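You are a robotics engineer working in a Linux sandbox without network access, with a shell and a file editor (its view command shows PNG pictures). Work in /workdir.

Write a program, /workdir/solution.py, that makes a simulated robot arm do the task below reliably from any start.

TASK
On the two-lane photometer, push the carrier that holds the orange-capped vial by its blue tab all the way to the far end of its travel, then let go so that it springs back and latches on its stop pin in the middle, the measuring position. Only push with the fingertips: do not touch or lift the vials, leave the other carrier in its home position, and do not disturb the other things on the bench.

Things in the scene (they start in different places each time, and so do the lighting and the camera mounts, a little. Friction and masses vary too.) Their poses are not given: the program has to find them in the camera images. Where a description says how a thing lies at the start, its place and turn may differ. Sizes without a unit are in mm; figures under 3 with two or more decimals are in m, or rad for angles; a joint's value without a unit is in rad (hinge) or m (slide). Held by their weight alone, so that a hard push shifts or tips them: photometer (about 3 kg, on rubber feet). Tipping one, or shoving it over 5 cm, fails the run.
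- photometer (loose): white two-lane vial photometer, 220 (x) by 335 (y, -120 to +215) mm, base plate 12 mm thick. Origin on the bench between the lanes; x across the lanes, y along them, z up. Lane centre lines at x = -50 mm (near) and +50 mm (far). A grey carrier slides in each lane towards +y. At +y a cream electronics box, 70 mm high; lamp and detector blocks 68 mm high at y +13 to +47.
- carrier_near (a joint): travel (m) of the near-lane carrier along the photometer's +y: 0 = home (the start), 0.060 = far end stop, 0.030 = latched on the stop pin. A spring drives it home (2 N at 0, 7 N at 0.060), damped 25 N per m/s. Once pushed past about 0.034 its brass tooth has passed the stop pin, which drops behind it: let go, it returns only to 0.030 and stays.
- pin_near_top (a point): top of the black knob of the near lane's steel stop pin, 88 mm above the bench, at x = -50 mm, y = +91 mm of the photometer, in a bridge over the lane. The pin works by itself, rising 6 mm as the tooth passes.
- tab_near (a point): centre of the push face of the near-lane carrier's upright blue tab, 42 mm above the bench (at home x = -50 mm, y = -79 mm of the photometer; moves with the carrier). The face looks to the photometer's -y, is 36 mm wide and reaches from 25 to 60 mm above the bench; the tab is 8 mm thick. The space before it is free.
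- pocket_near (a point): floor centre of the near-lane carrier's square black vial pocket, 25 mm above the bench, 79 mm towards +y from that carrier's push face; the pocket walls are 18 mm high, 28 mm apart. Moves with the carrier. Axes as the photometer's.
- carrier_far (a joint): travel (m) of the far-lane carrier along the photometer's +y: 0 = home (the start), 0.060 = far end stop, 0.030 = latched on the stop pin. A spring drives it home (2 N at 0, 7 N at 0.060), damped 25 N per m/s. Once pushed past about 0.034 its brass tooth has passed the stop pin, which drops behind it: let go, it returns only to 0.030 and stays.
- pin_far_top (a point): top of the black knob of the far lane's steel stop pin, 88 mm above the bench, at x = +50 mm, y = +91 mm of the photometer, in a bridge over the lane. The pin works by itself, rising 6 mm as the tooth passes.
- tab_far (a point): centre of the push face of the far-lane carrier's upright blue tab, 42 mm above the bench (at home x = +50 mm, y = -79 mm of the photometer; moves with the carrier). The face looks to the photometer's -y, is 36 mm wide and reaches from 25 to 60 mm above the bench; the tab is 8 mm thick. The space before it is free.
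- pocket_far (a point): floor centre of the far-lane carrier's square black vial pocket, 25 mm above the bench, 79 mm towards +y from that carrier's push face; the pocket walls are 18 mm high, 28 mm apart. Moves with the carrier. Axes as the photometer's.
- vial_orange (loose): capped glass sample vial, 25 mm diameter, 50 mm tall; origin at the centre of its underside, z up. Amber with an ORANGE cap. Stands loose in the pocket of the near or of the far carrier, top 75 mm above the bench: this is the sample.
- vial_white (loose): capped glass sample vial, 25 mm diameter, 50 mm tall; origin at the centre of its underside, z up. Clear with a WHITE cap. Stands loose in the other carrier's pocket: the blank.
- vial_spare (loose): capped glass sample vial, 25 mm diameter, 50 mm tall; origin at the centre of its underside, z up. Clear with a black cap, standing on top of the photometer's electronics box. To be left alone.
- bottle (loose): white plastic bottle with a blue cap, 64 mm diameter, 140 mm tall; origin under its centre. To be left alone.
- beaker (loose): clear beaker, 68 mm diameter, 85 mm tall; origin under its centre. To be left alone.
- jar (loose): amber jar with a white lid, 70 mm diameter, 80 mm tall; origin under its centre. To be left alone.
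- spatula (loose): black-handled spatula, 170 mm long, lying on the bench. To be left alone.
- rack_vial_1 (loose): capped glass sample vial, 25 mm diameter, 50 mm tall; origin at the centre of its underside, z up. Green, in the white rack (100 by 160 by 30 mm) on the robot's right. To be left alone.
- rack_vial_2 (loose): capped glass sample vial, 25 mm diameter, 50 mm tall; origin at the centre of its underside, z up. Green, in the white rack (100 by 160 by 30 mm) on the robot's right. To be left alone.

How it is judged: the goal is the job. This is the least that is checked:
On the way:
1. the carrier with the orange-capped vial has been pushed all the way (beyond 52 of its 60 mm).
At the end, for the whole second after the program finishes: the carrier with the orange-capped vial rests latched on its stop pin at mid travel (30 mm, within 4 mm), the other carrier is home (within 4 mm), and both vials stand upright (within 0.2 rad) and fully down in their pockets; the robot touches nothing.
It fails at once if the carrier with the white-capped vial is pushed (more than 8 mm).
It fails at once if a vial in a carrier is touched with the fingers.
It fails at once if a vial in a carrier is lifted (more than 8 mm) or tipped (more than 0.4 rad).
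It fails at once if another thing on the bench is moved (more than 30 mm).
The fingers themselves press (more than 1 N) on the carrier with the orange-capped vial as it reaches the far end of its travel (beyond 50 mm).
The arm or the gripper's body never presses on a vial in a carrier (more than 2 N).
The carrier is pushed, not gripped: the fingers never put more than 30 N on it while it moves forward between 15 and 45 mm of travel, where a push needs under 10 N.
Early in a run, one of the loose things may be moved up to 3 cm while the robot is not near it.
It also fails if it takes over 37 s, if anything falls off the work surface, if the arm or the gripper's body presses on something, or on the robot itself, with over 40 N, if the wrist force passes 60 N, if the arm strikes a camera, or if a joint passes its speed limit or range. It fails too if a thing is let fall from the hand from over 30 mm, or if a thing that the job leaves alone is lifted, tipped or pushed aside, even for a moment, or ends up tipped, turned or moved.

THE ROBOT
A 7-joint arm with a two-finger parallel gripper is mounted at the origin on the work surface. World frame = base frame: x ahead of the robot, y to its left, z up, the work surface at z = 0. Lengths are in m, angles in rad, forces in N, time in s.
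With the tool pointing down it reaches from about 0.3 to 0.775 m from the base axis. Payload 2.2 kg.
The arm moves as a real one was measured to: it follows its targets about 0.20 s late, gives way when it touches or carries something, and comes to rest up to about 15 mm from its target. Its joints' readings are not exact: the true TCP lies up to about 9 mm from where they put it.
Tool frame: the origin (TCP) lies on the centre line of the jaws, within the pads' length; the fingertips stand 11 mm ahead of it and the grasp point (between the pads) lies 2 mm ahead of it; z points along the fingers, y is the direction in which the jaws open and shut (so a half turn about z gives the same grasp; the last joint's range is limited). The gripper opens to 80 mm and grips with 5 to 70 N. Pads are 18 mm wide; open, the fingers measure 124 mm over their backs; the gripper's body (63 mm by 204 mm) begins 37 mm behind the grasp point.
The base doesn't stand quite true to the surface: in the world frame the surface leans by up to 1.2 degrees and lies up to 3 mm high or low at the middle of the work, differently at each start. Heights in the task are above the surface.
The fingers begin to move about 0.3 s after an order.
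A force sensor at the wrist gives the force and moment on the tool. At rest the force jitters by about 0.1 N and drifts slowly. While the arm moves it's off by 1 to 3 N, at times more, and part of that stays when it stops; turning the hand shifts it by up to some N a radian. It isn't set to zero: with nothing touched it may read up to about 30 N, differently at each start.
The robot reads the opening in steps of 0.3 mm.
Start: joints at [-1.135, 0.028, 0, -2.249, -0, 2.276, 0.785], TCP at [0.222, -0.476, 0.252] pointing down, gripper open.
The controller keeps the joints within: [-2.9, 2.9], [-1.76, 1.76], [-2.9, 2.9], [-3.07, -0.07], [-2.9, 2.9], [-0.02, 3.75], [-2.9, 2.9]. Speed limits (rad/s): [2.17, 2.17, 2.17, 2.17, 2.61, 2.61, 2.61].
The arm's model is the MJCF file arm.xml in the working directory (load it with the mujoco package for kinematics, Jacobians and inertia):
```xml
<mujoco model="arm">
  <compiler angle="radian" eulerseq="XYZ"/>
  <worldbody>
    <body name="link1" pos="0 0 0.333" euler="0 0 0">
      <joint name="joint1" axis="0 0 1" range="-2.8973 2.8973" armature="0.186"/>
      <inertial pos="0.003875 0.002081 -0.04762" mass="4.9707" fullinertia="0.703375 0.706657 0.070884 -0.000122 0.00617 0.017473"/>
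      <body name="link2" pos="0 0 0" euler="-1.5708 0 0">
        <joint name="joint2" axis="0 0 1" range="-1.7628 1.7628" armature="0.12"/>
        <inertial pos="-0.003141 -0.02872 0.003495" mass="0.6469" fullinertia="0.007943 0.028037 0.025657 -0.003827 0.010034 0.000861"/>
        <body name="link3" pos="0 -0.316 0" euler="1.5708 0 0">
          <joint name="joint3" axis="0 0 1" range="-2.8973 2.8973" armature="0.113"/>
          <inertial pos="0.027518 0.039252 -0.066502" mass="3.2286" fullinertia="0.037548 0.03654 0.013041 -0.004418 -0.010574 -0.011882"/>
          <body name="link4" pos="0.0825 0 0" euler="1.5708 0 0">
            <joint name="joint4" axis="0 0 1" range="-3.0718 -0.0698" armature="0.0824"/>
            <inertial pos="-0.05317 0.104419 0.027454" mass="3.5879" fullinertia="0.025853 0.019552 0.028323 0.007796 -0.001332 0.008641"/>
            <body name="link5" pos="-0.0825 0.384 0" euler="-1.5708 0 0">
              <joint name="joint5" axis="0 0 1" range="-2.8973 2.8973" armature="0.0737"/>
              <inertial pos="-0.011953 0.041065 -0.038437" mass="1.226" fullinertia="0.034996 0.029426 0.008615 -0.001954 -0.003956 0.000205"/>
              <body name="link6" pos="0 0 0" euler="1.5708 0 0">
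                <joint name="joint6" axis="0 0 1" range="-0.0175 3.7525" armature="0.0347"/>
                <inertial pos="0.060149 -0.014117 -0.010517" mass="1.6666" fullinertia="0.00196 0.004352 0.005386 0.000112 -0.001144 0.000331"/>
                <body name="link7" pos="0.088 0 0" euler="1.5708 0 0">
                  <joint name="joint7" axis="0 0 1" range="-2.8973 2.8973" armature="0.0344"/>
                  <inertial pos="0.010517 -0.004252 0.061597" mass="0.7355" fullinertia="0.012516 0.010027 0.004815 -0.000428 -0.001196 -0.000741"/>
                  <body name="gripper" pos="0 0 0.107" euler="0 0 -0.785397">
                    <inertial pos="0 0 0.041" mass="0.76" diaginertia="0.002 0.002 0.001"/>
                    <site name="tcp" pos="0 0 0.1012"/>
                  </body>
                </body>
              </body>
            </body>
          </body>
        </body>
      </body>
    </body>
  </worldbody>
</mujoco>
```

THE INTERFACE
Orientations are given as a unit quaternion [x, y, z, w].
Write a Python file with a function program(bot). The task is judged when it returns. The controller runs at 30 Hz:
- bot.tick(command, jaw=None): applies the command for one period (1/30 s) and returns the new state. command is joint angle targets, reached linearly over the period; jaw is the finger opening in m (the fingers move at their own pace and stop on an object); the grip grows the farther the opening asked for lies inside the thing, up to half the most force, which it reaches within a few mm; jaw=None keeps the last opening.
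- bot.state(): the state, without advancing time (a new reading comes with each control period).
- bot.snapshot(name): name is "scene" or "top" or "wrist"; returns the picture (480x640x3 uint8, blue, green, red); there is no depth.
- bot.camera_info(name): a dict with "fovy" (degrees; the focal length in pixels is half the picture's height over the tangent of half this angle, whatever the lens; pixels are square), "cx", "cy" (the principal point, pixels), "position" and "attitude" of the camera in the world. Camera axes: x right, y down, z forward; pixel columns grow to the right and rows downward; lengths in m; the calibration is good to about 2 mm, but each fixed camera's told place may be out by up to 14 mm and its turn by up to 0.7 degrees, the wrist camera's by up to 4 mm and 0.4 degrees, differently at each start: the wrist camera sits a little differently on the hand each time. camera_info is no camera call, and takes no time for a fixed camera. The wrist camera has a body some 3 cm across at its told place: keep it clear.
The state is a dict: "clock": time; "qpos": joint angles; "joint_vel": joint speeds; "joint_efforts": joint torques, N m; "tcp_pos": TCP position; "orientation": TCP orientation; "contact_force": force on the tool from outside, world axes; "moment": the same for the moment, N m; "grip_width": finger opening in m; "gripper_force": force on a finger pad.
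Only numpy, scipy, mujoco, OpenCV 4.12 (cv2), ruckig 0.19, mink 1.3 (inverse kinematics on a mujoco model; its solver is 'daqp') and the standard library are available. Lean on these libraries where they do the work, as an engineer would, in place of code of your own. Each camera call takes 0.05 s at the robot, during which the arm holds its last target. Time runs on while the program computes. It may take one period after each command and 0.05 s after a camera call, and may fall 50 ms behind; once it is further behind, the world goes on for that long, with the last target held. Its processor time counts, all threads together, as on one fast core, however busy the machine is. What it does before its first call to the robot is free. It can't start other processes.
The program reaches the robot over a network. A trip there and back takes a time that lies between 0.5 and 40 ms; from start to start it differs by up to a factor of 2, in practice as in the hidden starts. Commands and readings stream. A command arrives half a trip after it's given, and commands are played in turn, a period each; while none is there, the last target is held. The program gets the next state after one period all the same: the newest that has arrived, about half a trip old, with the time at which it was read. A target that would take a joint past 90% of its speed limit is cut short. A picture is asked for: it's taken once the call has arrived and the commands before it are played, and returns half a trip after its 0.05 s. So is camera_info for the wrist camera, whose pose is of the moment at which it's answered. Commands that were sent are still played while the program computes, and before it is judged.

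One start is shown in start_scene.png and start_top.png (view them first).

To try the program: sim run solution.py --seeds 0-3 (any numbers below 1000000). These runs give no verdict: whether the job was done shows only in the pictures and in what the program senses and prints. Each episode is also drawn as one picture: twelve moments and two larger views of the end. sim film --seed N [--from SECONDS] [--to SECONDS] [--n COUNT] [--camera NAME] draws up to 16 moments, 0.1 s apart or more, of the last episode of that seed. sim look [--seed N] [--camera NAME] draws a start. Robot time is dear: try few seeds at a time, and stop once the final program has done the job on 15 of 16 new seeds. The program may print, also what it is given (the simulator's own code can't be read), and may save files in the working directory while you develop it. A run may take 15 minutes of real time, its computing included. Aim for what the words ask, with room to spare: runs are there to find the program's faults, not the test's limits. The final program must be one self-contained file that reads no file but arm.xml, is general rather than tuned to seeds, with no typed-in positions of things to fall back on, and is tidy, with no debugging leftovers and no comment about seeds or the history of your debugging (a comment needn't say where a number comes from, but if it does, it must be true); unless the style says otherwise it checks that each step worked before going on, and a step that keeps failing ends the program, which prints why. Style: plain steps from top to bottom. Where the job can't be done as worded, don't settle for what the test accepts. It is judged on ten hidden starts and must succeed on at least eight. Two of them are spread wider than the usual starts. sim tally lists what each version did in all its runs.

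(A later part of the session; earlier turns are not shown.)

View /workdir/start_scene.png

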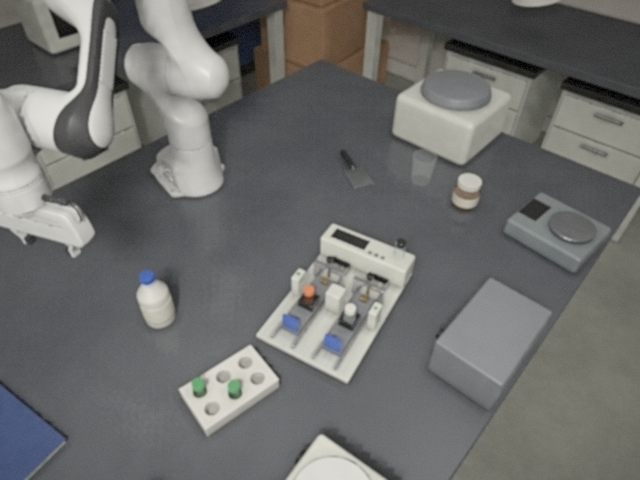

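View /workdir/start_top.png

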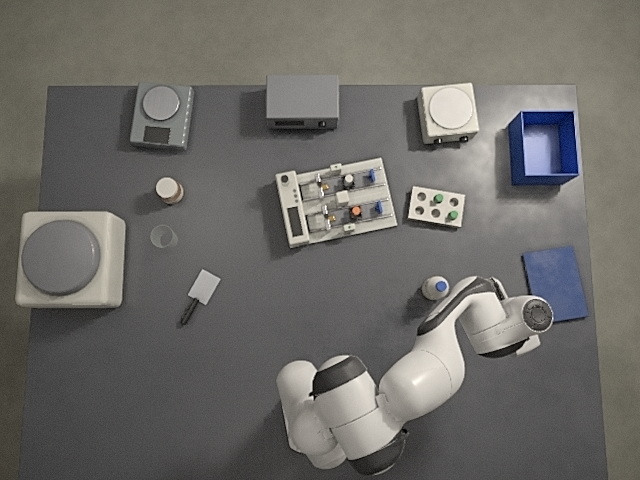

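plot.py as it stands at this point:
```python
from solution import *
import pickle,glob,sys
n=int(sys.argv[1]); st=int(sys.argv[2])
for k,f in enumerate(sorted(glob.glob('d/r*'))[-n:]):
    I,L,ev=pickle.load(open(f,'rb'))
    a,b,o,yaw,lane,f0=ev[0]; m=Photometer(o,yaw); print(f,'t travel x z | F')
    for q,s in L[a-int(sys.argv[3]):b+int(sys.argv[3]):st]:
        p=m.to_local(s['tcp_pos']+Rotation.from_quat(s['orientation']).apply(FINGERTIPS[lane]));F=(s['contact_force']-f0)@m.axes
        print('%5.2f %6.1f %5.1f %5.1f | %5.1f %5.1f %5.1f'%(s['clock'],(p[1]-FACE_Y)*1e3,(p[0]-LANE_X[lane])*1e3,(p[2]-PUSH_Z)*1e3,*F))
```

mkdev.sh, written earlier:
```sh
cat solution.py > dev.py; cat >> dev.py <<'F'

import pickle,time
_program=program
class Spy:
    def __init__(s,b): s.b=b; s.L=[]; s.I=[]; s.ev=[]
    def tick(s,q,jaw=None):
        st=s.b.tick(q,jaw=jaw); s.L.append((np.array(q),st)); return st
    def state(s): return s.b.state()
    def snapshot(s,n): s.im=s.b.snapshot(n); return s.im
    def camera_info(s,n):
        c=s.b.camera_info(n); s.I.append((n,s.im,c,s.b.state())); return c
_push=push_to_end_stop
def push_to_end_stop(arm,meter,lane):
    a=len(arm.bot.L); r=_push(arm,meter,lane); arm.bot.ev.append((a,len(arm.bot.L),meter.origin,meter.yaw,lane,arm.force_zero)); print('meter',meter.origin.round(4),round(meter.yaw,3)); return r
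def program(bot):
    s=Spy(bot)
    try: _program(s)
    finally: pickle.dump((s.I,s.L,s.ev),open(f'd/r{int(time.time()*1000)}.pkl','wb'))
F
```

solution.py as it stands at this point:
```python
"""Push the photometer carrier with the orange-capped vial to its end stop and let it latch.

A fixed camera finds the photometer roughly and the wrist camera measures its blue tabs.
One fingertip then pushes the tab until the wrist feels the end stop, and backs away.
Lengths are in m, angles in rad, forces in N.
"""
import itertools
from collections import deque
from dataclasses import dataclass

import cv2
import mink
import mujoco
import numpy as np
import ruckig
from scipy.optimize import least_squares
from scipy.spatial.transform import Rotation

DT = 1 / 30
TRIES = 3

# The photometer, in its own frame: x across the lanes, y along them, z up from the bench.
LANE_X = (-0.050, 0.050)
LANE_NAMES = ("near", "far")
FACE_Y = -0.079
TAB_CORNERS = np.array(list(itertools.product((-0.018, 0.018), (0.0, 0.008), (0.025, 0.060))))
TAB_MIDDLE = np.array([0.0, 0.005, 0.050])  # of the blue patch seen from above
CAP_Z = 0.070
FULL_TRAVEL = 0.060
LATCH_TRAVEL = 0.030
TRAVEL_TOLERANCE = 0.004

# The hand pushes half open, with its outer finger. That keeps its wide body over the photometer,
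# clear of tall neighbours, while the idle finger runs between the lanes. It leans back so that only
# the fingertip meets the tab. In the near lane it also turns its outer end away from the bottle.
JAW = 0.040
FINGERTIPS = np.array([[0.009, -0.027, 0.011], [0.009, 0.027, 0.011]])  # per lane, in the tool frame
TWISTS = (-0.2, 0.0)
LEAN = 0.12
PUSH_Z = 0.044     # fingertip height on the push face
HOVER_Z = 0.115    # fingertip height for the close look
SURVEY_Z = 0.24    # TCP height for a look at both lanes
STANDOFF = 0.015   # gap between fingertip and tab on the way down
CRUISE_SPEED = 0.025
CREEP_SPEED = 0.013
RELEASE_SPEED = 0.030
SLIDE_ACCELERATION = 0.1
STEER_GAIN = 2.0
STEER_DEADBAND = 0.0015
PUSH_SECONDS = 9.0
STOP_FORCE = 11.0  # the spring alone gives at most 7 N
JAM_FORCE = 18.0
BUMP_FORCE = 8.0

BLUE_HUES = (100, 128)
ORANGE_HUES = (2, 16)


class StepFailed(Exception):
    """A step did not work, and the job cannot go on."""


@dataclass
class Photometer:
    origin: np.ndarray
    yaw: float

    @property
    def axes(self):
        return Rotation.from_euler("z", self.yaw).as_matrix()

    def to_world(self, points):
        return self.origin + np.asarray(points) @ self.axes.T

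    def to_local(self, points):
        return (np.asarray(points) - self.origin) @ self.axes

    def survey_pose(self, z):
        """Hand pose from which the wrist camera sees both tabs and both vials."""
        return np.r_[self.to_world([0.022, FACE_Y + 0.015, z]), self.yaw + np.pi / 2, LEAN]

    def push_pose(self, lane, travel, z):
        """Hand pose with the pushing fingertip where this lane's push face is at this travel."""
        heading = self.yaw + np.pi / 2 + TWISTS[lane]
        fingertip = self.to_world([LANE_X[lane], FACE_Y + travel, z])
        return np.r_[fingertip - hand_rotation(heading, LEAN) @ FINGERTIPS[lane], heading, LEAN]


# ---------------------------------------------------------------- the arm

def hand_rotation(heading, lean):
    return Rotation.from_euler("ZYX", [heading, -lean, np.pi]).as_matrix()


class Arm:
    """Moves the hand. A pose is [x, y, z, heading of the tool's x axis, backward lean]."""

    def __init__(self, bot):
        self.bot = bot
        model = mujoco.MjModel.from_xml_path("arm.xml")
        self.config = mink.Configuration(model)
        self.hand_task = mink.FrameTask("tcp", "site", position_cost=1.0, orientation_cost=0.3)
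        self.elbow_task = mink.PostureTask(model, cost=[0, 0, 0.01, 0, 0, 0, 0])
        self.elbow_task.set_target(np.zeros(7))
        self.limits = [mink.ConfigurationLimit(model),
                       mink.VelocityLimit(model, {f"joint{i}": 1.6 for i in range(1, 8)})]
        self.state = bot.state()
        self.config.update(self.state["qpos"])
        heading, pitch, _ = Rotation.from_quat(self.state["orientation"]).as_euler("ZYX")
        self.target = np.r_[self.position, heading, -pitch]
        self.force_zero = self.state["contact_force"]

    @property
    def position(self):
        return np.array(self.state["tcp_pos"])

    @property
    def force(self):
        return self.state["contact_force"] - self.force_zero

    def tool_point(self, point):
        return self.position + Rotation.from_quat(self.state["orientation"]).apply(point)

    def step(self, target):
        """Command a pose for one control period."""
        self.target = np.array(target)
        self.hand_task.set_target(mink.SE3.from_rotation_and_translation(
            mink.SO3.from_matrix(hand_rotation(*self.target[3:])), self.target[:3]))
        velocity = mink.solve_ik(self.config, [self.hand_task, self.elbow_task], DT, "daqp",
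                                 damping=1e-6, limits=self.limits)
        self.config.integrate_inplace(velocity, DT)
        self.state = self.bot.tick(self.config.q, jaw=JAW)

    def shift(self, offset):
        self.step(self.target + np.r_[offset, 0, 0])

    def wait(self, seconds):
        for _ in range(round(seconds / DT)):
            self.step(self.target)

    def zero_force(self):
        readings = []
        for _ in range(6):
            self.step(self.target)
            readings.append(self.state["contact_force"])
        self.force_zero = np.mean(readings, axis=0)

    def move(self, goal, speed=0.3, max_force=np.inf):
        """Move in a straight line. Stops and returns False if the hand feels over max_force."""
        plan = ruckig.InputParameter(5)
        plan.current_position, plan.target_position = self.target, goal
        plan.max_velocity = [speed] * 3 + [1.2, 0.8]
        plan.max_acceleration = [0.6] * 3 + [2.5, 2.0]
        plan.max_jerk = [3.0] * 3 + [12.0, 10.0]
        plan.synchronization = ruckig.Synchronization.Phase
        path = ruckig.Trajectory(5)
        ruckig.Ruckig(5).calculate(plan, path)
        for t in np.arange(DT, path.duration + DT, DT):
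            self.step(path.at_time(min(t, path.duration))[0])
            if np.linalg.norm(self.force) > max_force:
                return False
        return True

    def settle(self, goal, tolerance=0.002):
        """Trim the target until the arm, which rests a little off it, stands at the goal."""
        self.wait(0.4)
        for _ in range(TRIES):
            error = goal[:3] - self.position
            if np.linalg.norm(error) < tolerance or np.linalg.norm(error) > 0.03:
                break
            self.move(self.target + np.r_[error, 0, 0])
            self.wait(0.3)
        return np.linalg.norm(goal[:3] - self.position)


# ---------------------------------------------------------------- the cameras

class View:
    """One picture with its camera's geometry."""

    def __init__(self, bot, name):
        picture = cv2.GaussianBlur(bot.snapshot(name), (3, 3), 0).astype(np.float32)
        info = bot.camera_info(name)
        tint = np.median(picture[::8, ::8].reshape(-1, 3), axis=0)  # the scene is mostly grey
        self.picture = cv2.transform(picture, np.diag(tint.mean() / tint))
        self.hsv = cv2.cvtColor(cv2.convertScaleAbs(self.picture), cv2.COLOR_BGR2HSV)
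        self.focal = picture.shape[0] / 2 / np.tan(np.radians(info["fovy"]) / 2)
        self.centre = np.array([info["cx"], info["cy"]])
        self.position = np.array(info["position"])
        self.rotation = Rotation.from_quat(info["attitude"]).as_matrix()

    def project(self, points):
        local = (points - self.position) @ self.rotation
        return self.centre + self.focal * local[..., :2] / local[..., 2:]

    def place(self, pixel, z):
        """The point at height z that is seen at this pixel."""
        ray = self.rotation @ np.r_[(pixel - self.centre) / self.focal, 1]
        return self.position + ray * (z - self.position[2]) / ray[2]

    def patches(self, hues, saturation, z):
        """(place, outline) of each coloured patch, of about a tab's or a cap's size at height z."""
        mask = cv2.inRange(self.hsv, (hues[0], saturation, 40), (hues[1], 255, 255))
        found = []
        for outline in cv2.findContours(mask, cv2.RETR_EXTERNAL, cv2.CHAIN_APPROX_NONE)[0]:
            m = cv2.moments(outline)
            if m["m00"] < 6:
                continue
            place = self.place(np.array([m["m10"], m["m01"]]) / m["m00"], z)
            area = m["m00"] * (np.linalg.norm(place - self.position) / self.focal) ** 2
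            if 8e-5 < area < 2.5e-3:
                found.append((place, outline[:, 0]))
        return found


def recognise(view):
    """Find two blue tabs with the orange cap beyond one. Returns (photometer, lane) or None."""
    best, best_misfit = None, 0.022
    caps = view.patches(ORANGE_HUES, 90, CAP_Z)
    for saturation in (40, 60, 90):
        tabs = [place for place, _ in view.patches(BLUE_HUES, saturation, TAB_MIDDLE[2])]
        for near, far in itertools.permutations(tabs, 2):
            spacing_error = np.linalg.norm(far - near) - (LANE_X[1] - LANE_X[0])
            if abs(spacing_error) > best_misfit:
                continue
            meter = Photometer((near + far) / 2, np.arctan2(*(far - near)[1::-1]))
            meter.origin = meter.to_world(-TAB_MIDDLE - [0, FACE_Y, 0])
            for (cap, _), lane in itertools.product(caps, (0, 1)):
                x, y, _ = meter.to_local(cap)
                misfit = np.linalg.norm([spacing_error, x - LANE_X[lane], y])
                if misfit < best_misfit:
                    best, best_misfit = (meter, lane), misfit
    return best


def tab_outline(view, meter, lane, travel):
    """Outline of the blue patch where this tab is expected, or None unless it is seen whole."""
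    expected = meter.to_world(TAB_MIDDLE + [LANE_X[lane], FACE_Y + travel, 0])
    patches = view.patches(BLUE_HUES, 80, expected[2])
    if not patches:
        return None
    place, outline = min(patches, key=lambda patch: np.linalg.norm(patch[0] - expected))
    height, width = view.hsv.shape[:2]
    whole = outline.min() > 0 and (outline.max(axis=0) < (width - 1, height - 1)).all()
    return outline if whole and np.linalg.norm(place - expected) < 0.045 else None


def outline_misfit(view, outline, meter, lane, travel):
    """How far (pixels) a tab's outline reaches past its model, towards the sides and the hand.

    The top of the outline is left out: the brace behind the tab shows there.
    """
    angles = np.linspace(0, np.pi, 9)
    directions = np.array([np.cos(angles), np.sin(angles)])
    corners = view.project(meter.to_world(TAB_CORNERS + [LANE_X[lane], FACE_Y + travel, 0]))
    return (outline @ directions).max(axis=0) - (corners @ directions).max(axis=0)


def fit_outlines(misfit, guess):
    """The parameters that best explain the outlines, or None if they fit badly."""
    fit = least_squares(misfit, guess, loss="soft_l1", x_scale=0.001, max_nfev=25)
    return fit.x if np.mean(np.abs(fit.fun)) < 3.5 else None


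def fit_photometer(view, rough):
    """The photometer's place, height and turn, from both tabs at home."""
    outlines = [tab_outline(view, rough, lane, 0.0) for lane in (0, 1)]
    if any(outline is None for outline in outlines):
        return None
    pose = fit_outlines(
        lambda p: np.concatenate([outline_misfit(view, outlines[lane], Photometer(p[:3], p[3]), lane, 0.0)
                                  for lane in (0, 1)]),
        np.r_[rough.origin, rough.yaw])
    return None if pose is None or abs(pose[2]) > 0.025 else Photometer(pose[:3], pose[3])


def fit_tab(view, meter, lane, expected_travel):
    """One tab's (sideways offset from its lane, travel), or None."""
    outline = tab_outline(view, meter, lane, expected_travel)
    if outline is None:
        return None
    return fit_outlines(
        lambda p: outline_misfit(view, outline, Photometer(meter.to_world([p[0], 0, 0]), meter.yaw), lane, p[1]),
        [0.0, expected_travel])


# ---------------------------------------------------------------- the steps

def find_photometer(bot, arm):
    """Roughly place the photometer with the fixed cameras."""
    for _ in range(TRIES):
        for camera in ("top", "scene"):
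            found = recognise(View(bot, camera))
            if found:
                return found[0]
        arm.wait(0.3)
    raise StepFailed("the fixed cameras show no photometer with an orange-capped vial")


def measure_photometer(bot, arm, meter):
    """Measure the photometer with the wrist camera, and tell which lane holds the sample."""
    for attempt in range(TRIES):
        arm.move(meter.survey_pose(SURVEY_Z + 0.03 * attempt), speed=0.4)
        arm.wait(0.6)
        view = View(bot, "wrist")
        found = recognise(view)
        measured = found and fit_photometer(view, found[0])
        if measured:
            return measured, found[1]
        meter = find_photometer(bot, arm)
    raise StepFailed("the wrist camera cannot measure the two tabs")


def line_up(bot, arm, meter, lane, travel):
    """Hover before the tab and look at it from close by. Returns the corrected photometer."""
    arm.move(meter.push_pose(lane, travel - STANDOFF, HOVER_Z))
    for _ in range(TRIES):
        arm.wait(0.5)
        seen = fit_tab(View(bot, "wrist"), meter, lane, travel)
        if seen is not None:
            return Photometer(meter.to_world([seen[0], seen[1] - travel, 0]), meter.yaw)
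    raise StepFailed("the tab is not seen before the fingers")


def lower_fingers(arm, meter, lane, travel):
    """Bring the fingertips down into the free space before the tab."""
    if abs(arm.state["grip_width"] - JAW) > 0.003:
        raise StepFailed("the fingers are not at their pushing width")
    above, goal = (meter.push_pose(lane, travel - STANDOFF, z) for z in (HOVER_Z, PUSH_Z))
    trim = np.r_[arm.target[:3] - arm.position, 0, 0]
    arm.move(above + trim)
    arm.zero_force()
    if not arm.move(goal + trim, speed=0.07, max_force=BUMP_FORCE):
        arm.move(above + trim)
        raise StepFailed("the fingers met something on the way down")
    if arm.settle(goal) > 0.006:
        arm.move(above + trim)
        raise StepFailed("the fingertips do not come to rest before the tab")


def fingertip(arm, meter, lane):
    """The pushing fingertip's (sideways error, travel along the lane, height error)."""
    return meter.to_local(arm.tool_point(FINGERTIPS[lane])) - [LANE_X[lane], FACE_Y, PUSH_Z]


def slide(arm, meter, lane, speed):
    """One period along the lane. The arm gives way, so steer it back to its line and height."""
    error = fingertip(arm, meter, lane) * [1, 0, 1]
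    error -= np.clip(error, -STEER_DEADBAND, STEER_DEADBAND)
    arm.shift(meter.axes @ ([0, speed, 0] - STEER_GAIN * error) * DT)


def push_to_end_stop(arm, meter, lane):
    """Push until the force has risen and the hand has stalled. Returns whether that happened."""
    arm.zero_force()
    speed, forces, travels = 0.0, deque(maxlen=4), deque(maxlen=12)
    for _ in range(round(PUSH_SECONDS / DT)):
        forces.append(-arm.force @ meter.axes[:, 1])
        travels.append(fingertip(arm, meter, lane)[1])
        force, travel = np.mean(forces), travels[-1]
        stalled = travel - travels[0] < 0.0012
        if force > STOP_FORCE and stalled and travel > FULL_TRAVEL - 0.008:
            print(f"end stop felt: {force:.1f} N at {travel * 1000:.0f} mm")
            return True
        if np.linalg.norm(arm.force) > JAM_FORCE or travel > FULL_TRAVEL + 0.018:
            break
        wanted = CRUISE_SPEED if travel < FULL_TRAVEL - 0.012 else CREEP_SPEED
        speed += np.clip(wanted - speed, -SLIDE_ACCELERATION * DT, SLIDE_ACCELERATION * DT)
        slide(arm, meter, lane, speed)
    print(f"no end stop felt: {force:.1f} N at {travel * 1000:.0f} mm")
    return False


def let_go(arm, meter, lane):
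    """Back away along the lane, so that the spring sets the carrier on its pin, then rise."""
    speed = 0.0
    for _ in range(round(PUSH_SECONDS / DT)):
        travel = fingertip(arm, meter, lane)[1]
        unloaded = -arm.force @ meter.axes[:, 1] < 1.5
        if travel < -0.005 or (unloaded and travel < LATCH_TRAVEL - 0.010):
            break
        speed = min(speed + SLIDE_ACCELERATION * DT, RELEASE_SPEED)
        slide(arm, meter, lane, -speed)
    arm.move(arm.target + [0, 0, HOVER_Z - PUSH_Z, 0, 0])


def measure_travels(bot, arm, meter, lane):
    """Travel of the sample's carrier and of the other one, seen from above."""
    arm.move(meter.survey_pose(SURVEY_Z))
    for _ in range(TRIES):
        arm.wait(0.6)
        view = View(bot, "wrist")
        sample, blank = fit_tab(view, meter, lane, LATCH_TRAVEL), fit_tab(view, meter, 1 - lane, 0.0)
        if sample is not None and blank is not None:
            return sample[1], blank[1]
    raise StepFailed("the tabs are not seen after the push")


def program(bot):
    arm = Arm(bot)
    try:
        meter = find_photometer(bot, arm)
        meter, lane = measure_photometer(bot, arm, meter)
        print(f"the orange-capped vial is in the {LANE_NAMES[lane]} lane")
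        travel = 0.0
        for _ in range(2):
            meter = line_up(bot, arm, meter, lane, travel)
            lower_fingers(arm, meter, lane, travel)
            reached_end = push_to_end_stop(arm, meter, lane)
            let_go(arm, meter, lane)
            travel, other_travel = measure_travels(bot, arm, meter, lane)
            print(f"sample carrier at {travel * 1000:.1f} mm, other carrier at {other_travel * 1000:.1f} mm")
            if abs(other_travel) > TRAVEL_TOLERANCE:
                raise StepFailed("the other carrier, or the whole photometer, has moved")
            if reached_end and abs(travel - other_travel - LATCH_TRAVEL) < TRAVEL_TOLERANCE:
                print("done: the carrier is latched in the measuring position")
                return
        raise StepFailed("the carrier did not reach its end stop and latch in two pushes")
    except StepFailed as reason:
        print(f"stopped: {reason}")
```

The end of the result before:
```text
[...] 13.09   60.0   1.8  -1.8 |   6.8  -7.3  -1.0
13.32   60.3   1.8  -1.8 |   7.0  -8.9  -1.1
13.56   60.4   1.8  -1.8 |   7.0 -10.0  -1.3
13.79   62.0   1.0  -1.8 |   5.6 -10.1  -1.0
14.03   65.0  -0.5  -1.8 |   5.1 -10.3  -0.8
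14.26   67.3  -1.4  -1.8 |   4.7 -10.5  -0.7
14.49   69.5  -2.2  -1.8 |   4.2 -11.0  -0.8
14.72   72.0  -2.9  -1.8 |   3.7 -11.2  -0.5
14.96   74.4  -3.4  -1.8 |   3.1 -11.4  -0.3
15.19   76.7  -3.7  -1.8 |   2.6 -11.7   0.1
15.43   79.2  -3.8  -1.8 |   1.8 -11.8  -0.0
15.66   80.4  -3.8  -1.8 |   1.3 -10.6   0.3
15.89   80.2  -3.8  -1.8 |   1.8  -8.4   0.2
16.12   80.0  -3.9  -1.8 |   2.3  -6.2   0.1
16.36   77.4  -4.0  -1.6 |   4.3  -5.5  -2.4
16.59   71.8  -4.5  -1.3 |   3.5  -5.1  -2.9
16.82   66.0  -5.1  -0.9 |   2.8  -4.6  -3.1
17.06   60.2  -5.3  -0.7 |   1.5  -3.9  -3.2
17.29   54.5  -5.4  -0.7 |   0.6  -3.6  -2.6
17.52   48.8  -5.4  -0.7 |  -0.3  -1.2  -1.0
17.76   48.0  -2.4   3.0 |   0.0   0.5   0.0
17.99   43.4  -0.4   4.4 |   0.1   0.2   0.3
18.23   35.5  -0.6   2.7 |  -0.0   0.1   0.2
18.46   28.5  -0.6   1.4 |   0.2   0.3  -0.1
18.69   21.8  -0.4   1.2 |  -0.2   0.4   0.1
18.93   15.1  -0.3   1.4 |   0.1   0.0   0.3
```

```bash
cd /workdir; sim film --seed 130 --from 5.5 --to 18 --n 6 --camera scene;  sim film --seed 115 --from 5.5 --to 18 --n 6 --camera wrist
```

View /workdir/pics/film_6_130.png

```text
picture: /workdir/pics/part_0_130.png
picture: /workdir/pics/part_1_115.png
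```

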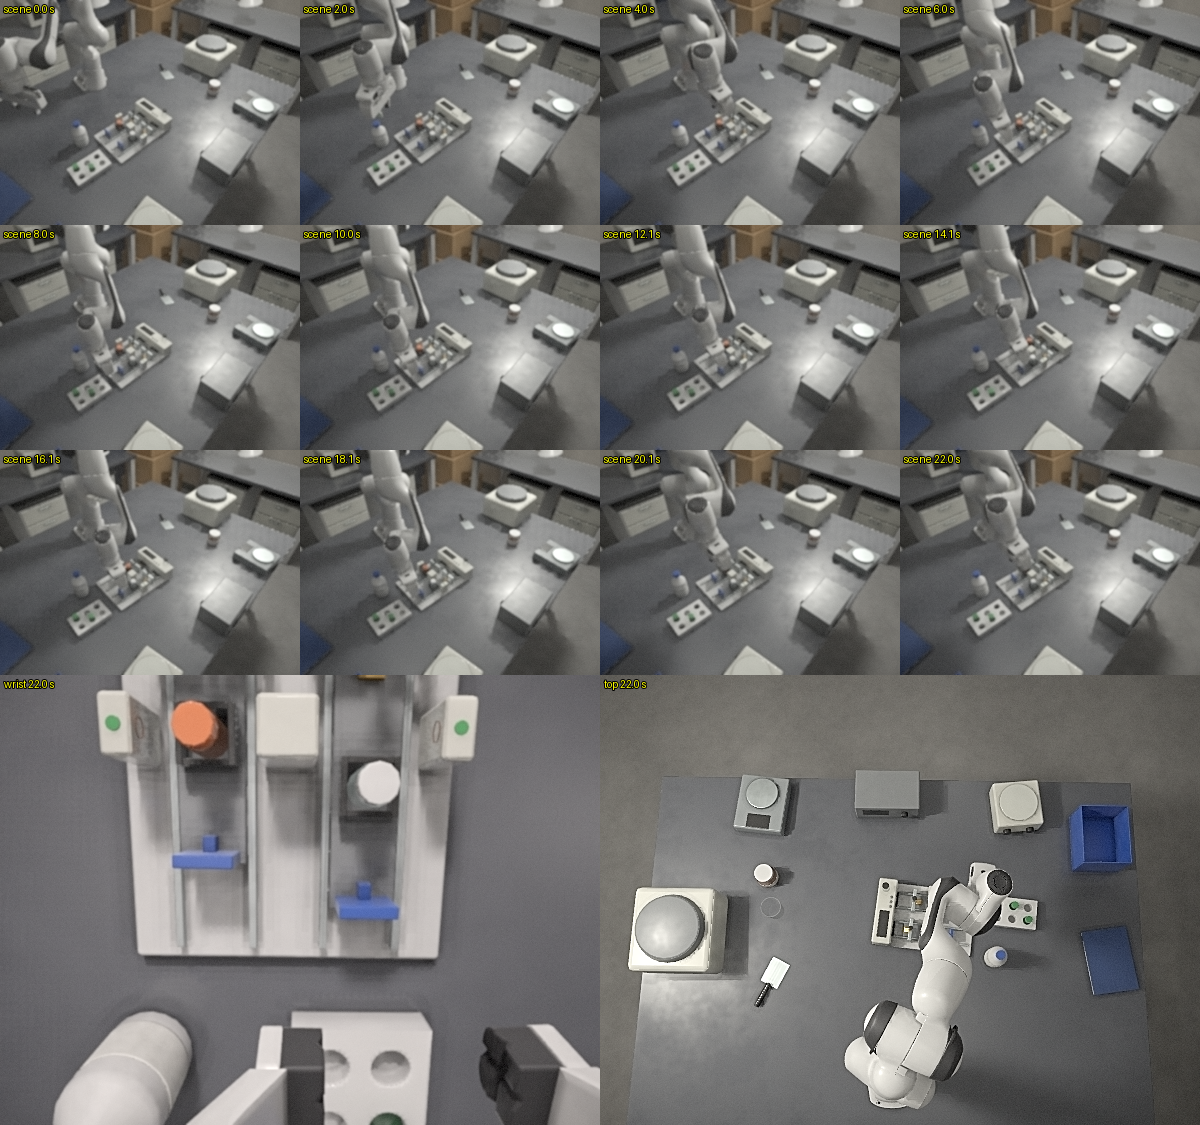

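```bash
cd /workdir; python - <<'E'
s=open('solution.py').read()
def rep(a,b):
    global s
    assert s.count(a)==1,a
    s=s.replace(a,b)
a=s.index("def slide("); b=s.index("def measure_travels")
s=s[:a]+'''def slide(arm, meter, lane, speed, touching):
    """One control period along the lane.

    A free fingertip is steered to the lane's line and height. On the tab it sticks, so there it
    yields to cross forces instead, which would otherwise help to shift the photometer.
    """
    if touching:
        across = YIELD_GAIN * beyond(arm.force @ meter.axes, YIELD_DEADBAND)
    else:
        across = -STEER_GAIN * beyond(fingertip(arm, meter, lane), STEER_DEADBAND)
    arm.shift(meter.axes @ [across[0], speed, across[2]] * DT)


def touch_tab(arm, meter, lane, travel):
    """Creep forward until the tab is felt. Returns how far past its seen place that was."""
    arm.zero_force()
    forces = deque(maxlen=3)
    for _ in range(round(SLIDE_SECONDS / DT)):
        slide(arm, meter, lane, TOUCH_SPEED, touching=False)
        forces.append(push_force(arm, meter))
        offset = fingertip(arm, meter, lane)[1] - travel
        if np.mean(forces) > TOUCH_FORCE and offset > -0.007:
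            return offset
        if offset > 0.015 or np.linalg.norm(arm.force) > BUMP_FORCE:
            break
    let_go(arm, meter, lane)
    raise StepFailed("the tab is not felt where it was seen")


def push_to_end_stop(arm, meter, lane, offset):
    """Push until the hand stalls while the force rises. Returns whether the end was reached."""
    speed, forces, travels = TOUCH_SPEED, deque(maxlen=10), deque(maxlen=10)
    for _ in range(round(SLIDE_SECONDS / DT)):
        forces.append(push_force(arm, meter))
        travels.append(fingertip(arm, meter, lane)[1] - offset)
        force, travel = np.mean(list(forces)[-3:]), travels[-1]
        stalled = travel - travels[0] < 0.0008 and force - np.mean(list(forces)[:3]) > 0.6
        # Past the full travel the carrier is on its stop too, and the photometer is giving way.
        if (stalled and travel > FULL_TRAVEL - 0.006) or travel > FULL_TRAVEL + 0.004:
            print(f"push ended at {travel * 1000:.1f} mm with {force:.1f} N")
            return force > 2 * TOUCH_FORCE
        if np.linalg.norm(arm.force) > JAM_FORCE:
            break
        wanted = CRUISE_SPEED if travel < FULL_TRAVEL - 0.013 else CREEP_SPEED
        speed += np.clip(wanted - speed, -SLIDE_ACCELERATION * DT, SLIDE_ACCELERATION * DT)
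        slide(arm, meter, lane, speed, touching=True)
    print(f"the carrier jams at {travel * 1000:.1f} mm with {force:.1f} N")
    return False


def let_go(arm, meter, lane):
    """Back away along the lane, so that the spring sets the carrier on its pin, then rise."""
    for _ in range(round(SLIDE_SECONDS / DT)):
        travel = fingertip(arm, meter, lane)[1]
        touching = push_force(arm, meter) > TOUCH_FORCE
        if travel < -0.008 or (not touching and travel < LATCH_TRAVEL - 0.010):
            break
        slide(arm, meter, lane, -RELEASE_SPEED, touching)
    arm.move(arm.target + [0, 0, HOVER_Z - PUSH_Z, 0, 0])


'''+s[b:]
rep('''def slide(''','''def push_force(arm, meter):
    return -arm.force @ meter.axes[:, 1]


def beyond(values, deadband):
    return values - np.clip(values, -deadband, deadband)


def slide(''')
a=s.index("CRUISE_SPEED ="); b=s.index("BLUE_HUES =")
s=s[:a]+'''
TOUCH_SPEED = 0.014
CRUISE_SPEED = 0.025
CREEP_SPEED = 0.009
RELEASE_SPEED = 0.030
SLIDE_ACCELERATION = 0.1
SLIDE_SECONDS = 7.0
STEER_GAIN = 2.0        # 1/s
STEER_DEADBAND = 0.001
YIELD_GAIN = 0.002      # m/s per N
YIELD_DEADBAND = 0.5

TOUCH_FORCE = 1.8  # a little under the spring's preload
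BUMP_FORCE = 8.0
JAM_FORCE = 13.0

'''+s[b:]
rep("JAW = 0.040","JAW = 0.036"); rep("[[0.009, -0.027, 0.011], [0.009, 0.027, 0.011]]","[[0.009, -0.025, 0.011], [0.009, 0.025, 0.011]]")
rep("            reached_end = push_to_end_stop(arm, meter, lane)","            offset = touch_tab(arm, meter, lane, travel)\n            reached_end = push_to_end_stop(arm, meter, lane, offset)")
open('solution.py','w').write(s)
E
sed -i 's/def push_to_end_stop(arm,meter,lane)/def push_to_end_stop(arm,meter,lane,off)/; s/_push(arm,meter,lane)/_push(arm,meter,lane,off)/; s/round(meter.yaw,3))/round(meter.yaw,3),"offset",round(off*1e3,1))/' mkdev.sh
sh mkdev.sh; sim run dev.py --seeds 130;sim run dev.py --seeds 115; python plot.py 2 6 80
```

```text
seed 130: ran (21.1 s)
  peaks (forces smoothed over 0.04 s; joint_speed as a share of its limit): {'wrist_N': 8.92, 'joint_speed': 0.37}
  printed:
    the orange-capped vial is in the near lane
    push ended at 61.1 mm with 8.7 N
    meter [ 4.644e-01 -1.735e-01 -2.000e-04] -0.039 offset 2.7
    sample carrier at 26.7 mm, other carrier at -3.1 mm
    done: the carrier is latched in the measuring position
seed 130 drawn, picture: /workdir/pics/film_8_130.png
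1 run
seed 115: ran (20.76 s)
  peaks (forces smoothed over 0.04 s; joint_speed as a share of its limit): {'wrist_N': 8.64, 'joint_speed': 0.33}
  printed:
    the orange-capped vial is in the far lane
    push ended at 60.8 mm with 8.0 N
    meter [ 0.6322  0.0833 -0.0053] 0.292 offset -0.9
    sample carrier at 28.5 mm, other carrier at -0.9 mm
    done: the carrier is latched in the measuring position
seed 115 drawn, picture: /workdir/pics/film_9_115.png
1 run
d/r1799219125075.pkl t travel x z | F
 7.98  -14.6  -3.4   3.7 |  -0.2  -0.2  -0.0
 8.18  -14.7  -1.4   3.0 |  -0.1  -0.5  -0.1
 8.38  -14.7  -0.4   1.7 |  -0.1  -0.1  -0.1
 8.58  -14.8  -0.2   1.4 |   0.1  -0.0  -0.0
 8.78  -14.7  -0.1   1.5 |  -0.1  -0.0  -0.0
 8.98  -13.4   0.7   1.4 |  -0.0  -0.5   0.1
 9.18  -11.1   2.1   1.2 |   0.1  -0.1   0.3
 9.38   -9.0   3.3   0.9 |   0.0  -0.2  -0.2
 9.58   -7.1   4.2   0.7 |   0.2  -0.1   0.0
 9.78   -4.8   3.8  -0.4 |   0.1  -0.2   0.0
 9.98   -2.3   3.0  -1.7 |   0.0  -0.2   0.0
10.18    0.2   2.3  -3.0 |  -0.1  -0.1  -0.1
10.38    2.5   2.0  -3.9 |  -0.4  -1.2   1.0
10.58    2.6   2.1  -3.9 |  -0.6  -2.0   0.5
10.78    3.1   2.1  -3.8 |  -0.2  -2.8  -0.2
10.98    5.8   2.3  -3.8 |  -0.3  -3.4  -0.5
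11.18   10.0   2.5  -3.7 |  -0.3  -3.6  -0.4
11.38   13.8   2.7  -3.7 |  -0.0  -4.5  -0.2
11.58   17.3   2.9  -3.6 |   0.4  -5.1  -0.6
11.78   21.4   3.1  -3.6 |   0.1  -5.4  -0.5
11.98   25.5   3.2  -3.6 |   0.1  -5.3  -0.6
12.18   31.6   3.5  -3.6 |   0.6  -4.1   0.2
12.38   36.7   3.8  -3.5 |   0.3  -5.8  -0.6
12.58   40.5   4.0  -3.5 |   0.6  -5.8  -0.6
12.78   44.8   4.2  -3.5 |   0.5  -6.3  -0.4
12.98   49.2   4.4  -3.4 |   0.5  -6.6  -0.2
13.18   53.7   4.6  -3.4 |   0.4  -7.4  -0.4
13.38   57.2   4.8  -3.4 |   0.5  -7.0  -0.4
13.58   59.0   4.9  -3.3 |   0.6  -7.1  -0.7
13.78   60.4   4.9  -3.3 |   0.6  -7.3  -0.3
13.98   62.0   5.0  -3.3 |   0.6  -7.3  -0.5
14.18   63.6   5.1  -3.3 |   0.7  -7.6  -0.7
14.38   63.7   5.1  -3.3 |   0.7  -8.7  -0.6
14.58   63.7   5.1  -3.3 |   0.7  -8.8  -0.6
14.78   63.6   5.0  -3.3 |   1.5  -6.8  -0.5
14.98   62.4   4.8  -3.2 |   3.1  -6.4  -2.4
15.18   59.7   4.5  -2.8 |   3.2  -5.9  -3.9
15.38   55.4   3.9  -2.4 |   2.4  -5.6  -4.0
15.58   50.7   3.7  -2.4 |   1.3  -5.0  -2.6
15.78   45.7   3.6  -2.5 |   0.7  -4.5  -1.0
15.98   40.4   3.4  -2.6 |   0.2  -4.2  -1.0
16.18   35.3   3.2  -2.6 |  -0.1  -4.0  -0.8
16.38   32.0   2.7  -2.7 |   0.5  -0.7   0.1
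16.58   30.9   2.9  -2.7 |   0.4  -0.2  -0.2
16.78   25.7   2.4  -2.1 |   0.0   0.4  -0.3
16.98   19.1   1.4  -1.4 |   0.3   0.0  -0.2
d/r1799219157752.pkl t travel x z | F
 7.86  -16.7  -2.7  -0.1 |   0.1   0.4   0.1
 8.06  -17.0  -1.7   0.8 |   0.4  -0.0   0.2
 8.26  -16.7  -1.4   0.9 |   0.1  -0.1   0.1
 8.46  -15.3  -0.3   0.6 |   0.2   0.2   0.1
 8.66  -15.0  -0.0   0.2 |   0.0  -0.1   0.0
 8.86  -15.0   0.1   0.2 |  -0.0  -0.1  -0.0
 9.06  -14.4   0.2   0.3 |   0.1  -0.1   0.1
 9.26  -11.8   1.0   0.3 |  -0.1   0.1   0.3
 9.46   -8.9   1.9   0.3 |  -0.0   0.1   0.2
 9.66   -6.3   2.6   0.3 |   0.2   0.2   0.2
 9.86   -4.0   3.4   0.4 |   0.1  -0.2   0.1
10.06   -1.6   4.1   0.3 |   0.3   0.3   0.1
10.26   -1.0   4.3  -0.1 |  -0.1  -1.1   1.3
10.46   -0.9   4.5  -0.7 |  -0.5  -1.9   2.4
10.66   -0.1   4.6  -1.4 |  -0.3  -2.3   2.5
10.86    2.8   4.8  -1.6 |  -0.4  -3.1   2.1
11.06    7.1   5.0  -1.6 |  -0.3  -3.3   1.9
11.26   10.7   5.2  -1.6 |   0.0  -4.4   1.6
11.46   14.2   5.3  -1.6 |  -0.2  -4.9   1.2
11.66   18.5   5.5  -1.6 |   0.1  -5.9   0.9
11.86   22.6   5.7  -1.6 |   0.7  -5.6   0.9
12.06   29.1   6.0  -1.6 |   0.5  -5.5   0.7
12.26   33.7   6.2  -1.6 |   0.9  -5.2   0.9
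12.46   37.3   6.4  -1.6 |   0.8  -5.9   1.0
12.66   41.5   6.6  -1.6 |   0.6  -6.2   0.4
12.86   45.8   6.8  -1.6 |   0.9  -6.7   0.1
13.06   50.1   7.0  -1.7 |   0.9  -6.7   0.5
13.26   53.4   7.1  -1.7 |   1.2  -6.7   0.6
13.46   55.1   7.2  -1.7 |   0.9  -6.7   0.6
13.66   56.5   7.3  -1.7 |   0.6  -6.7   0.5
13.86   58.0   7.3  -1.7 |   0.6  -6.9   0.2
14.06   59.5   7.4  -1.7 |   0.9  -7.0   0.5
14.26   59.9   7.4  -1.7 |   0.8  -7.9   0.3
14.46   60.0   7.4  -1.7 |   0.7  -8.3   0.2
14.66   59.8   7.4  -1.7 |   1.1  -6.2   0.4
14.86   58.1   7.2  -1.6 |   2.4  -5.3  -0.4
15.06   54.6   6.9  -1.5 |   3.5  -5.3  -0.9
15.26   50.1   6.5  -1.2 |   3.9  -5.4  -2.3
15.46   45.3   6.0  -0.8 |   3.4  -4.7  -2.7
15.66   40.5   5.5  -0.6 |   2.7  -3.9  -2.3
15.86   35.3   5.4  -0.6 |   1.0  -3.9  -1.2
16.06   30.0   5.2  -0.6 |   0.8  -3.2  -1.2
16.26   28.5   4.9  -0.4 |   0.1  -0.1  -0.6
16.46   26.4   4.6   0.1 |   0.5   0.9   0.4
16.66   20.5   3.2   0.4 |  -0.3   0.6   0.3
16.86   14.0   1.6   0.5 |   0.0   0.2   0.3
```

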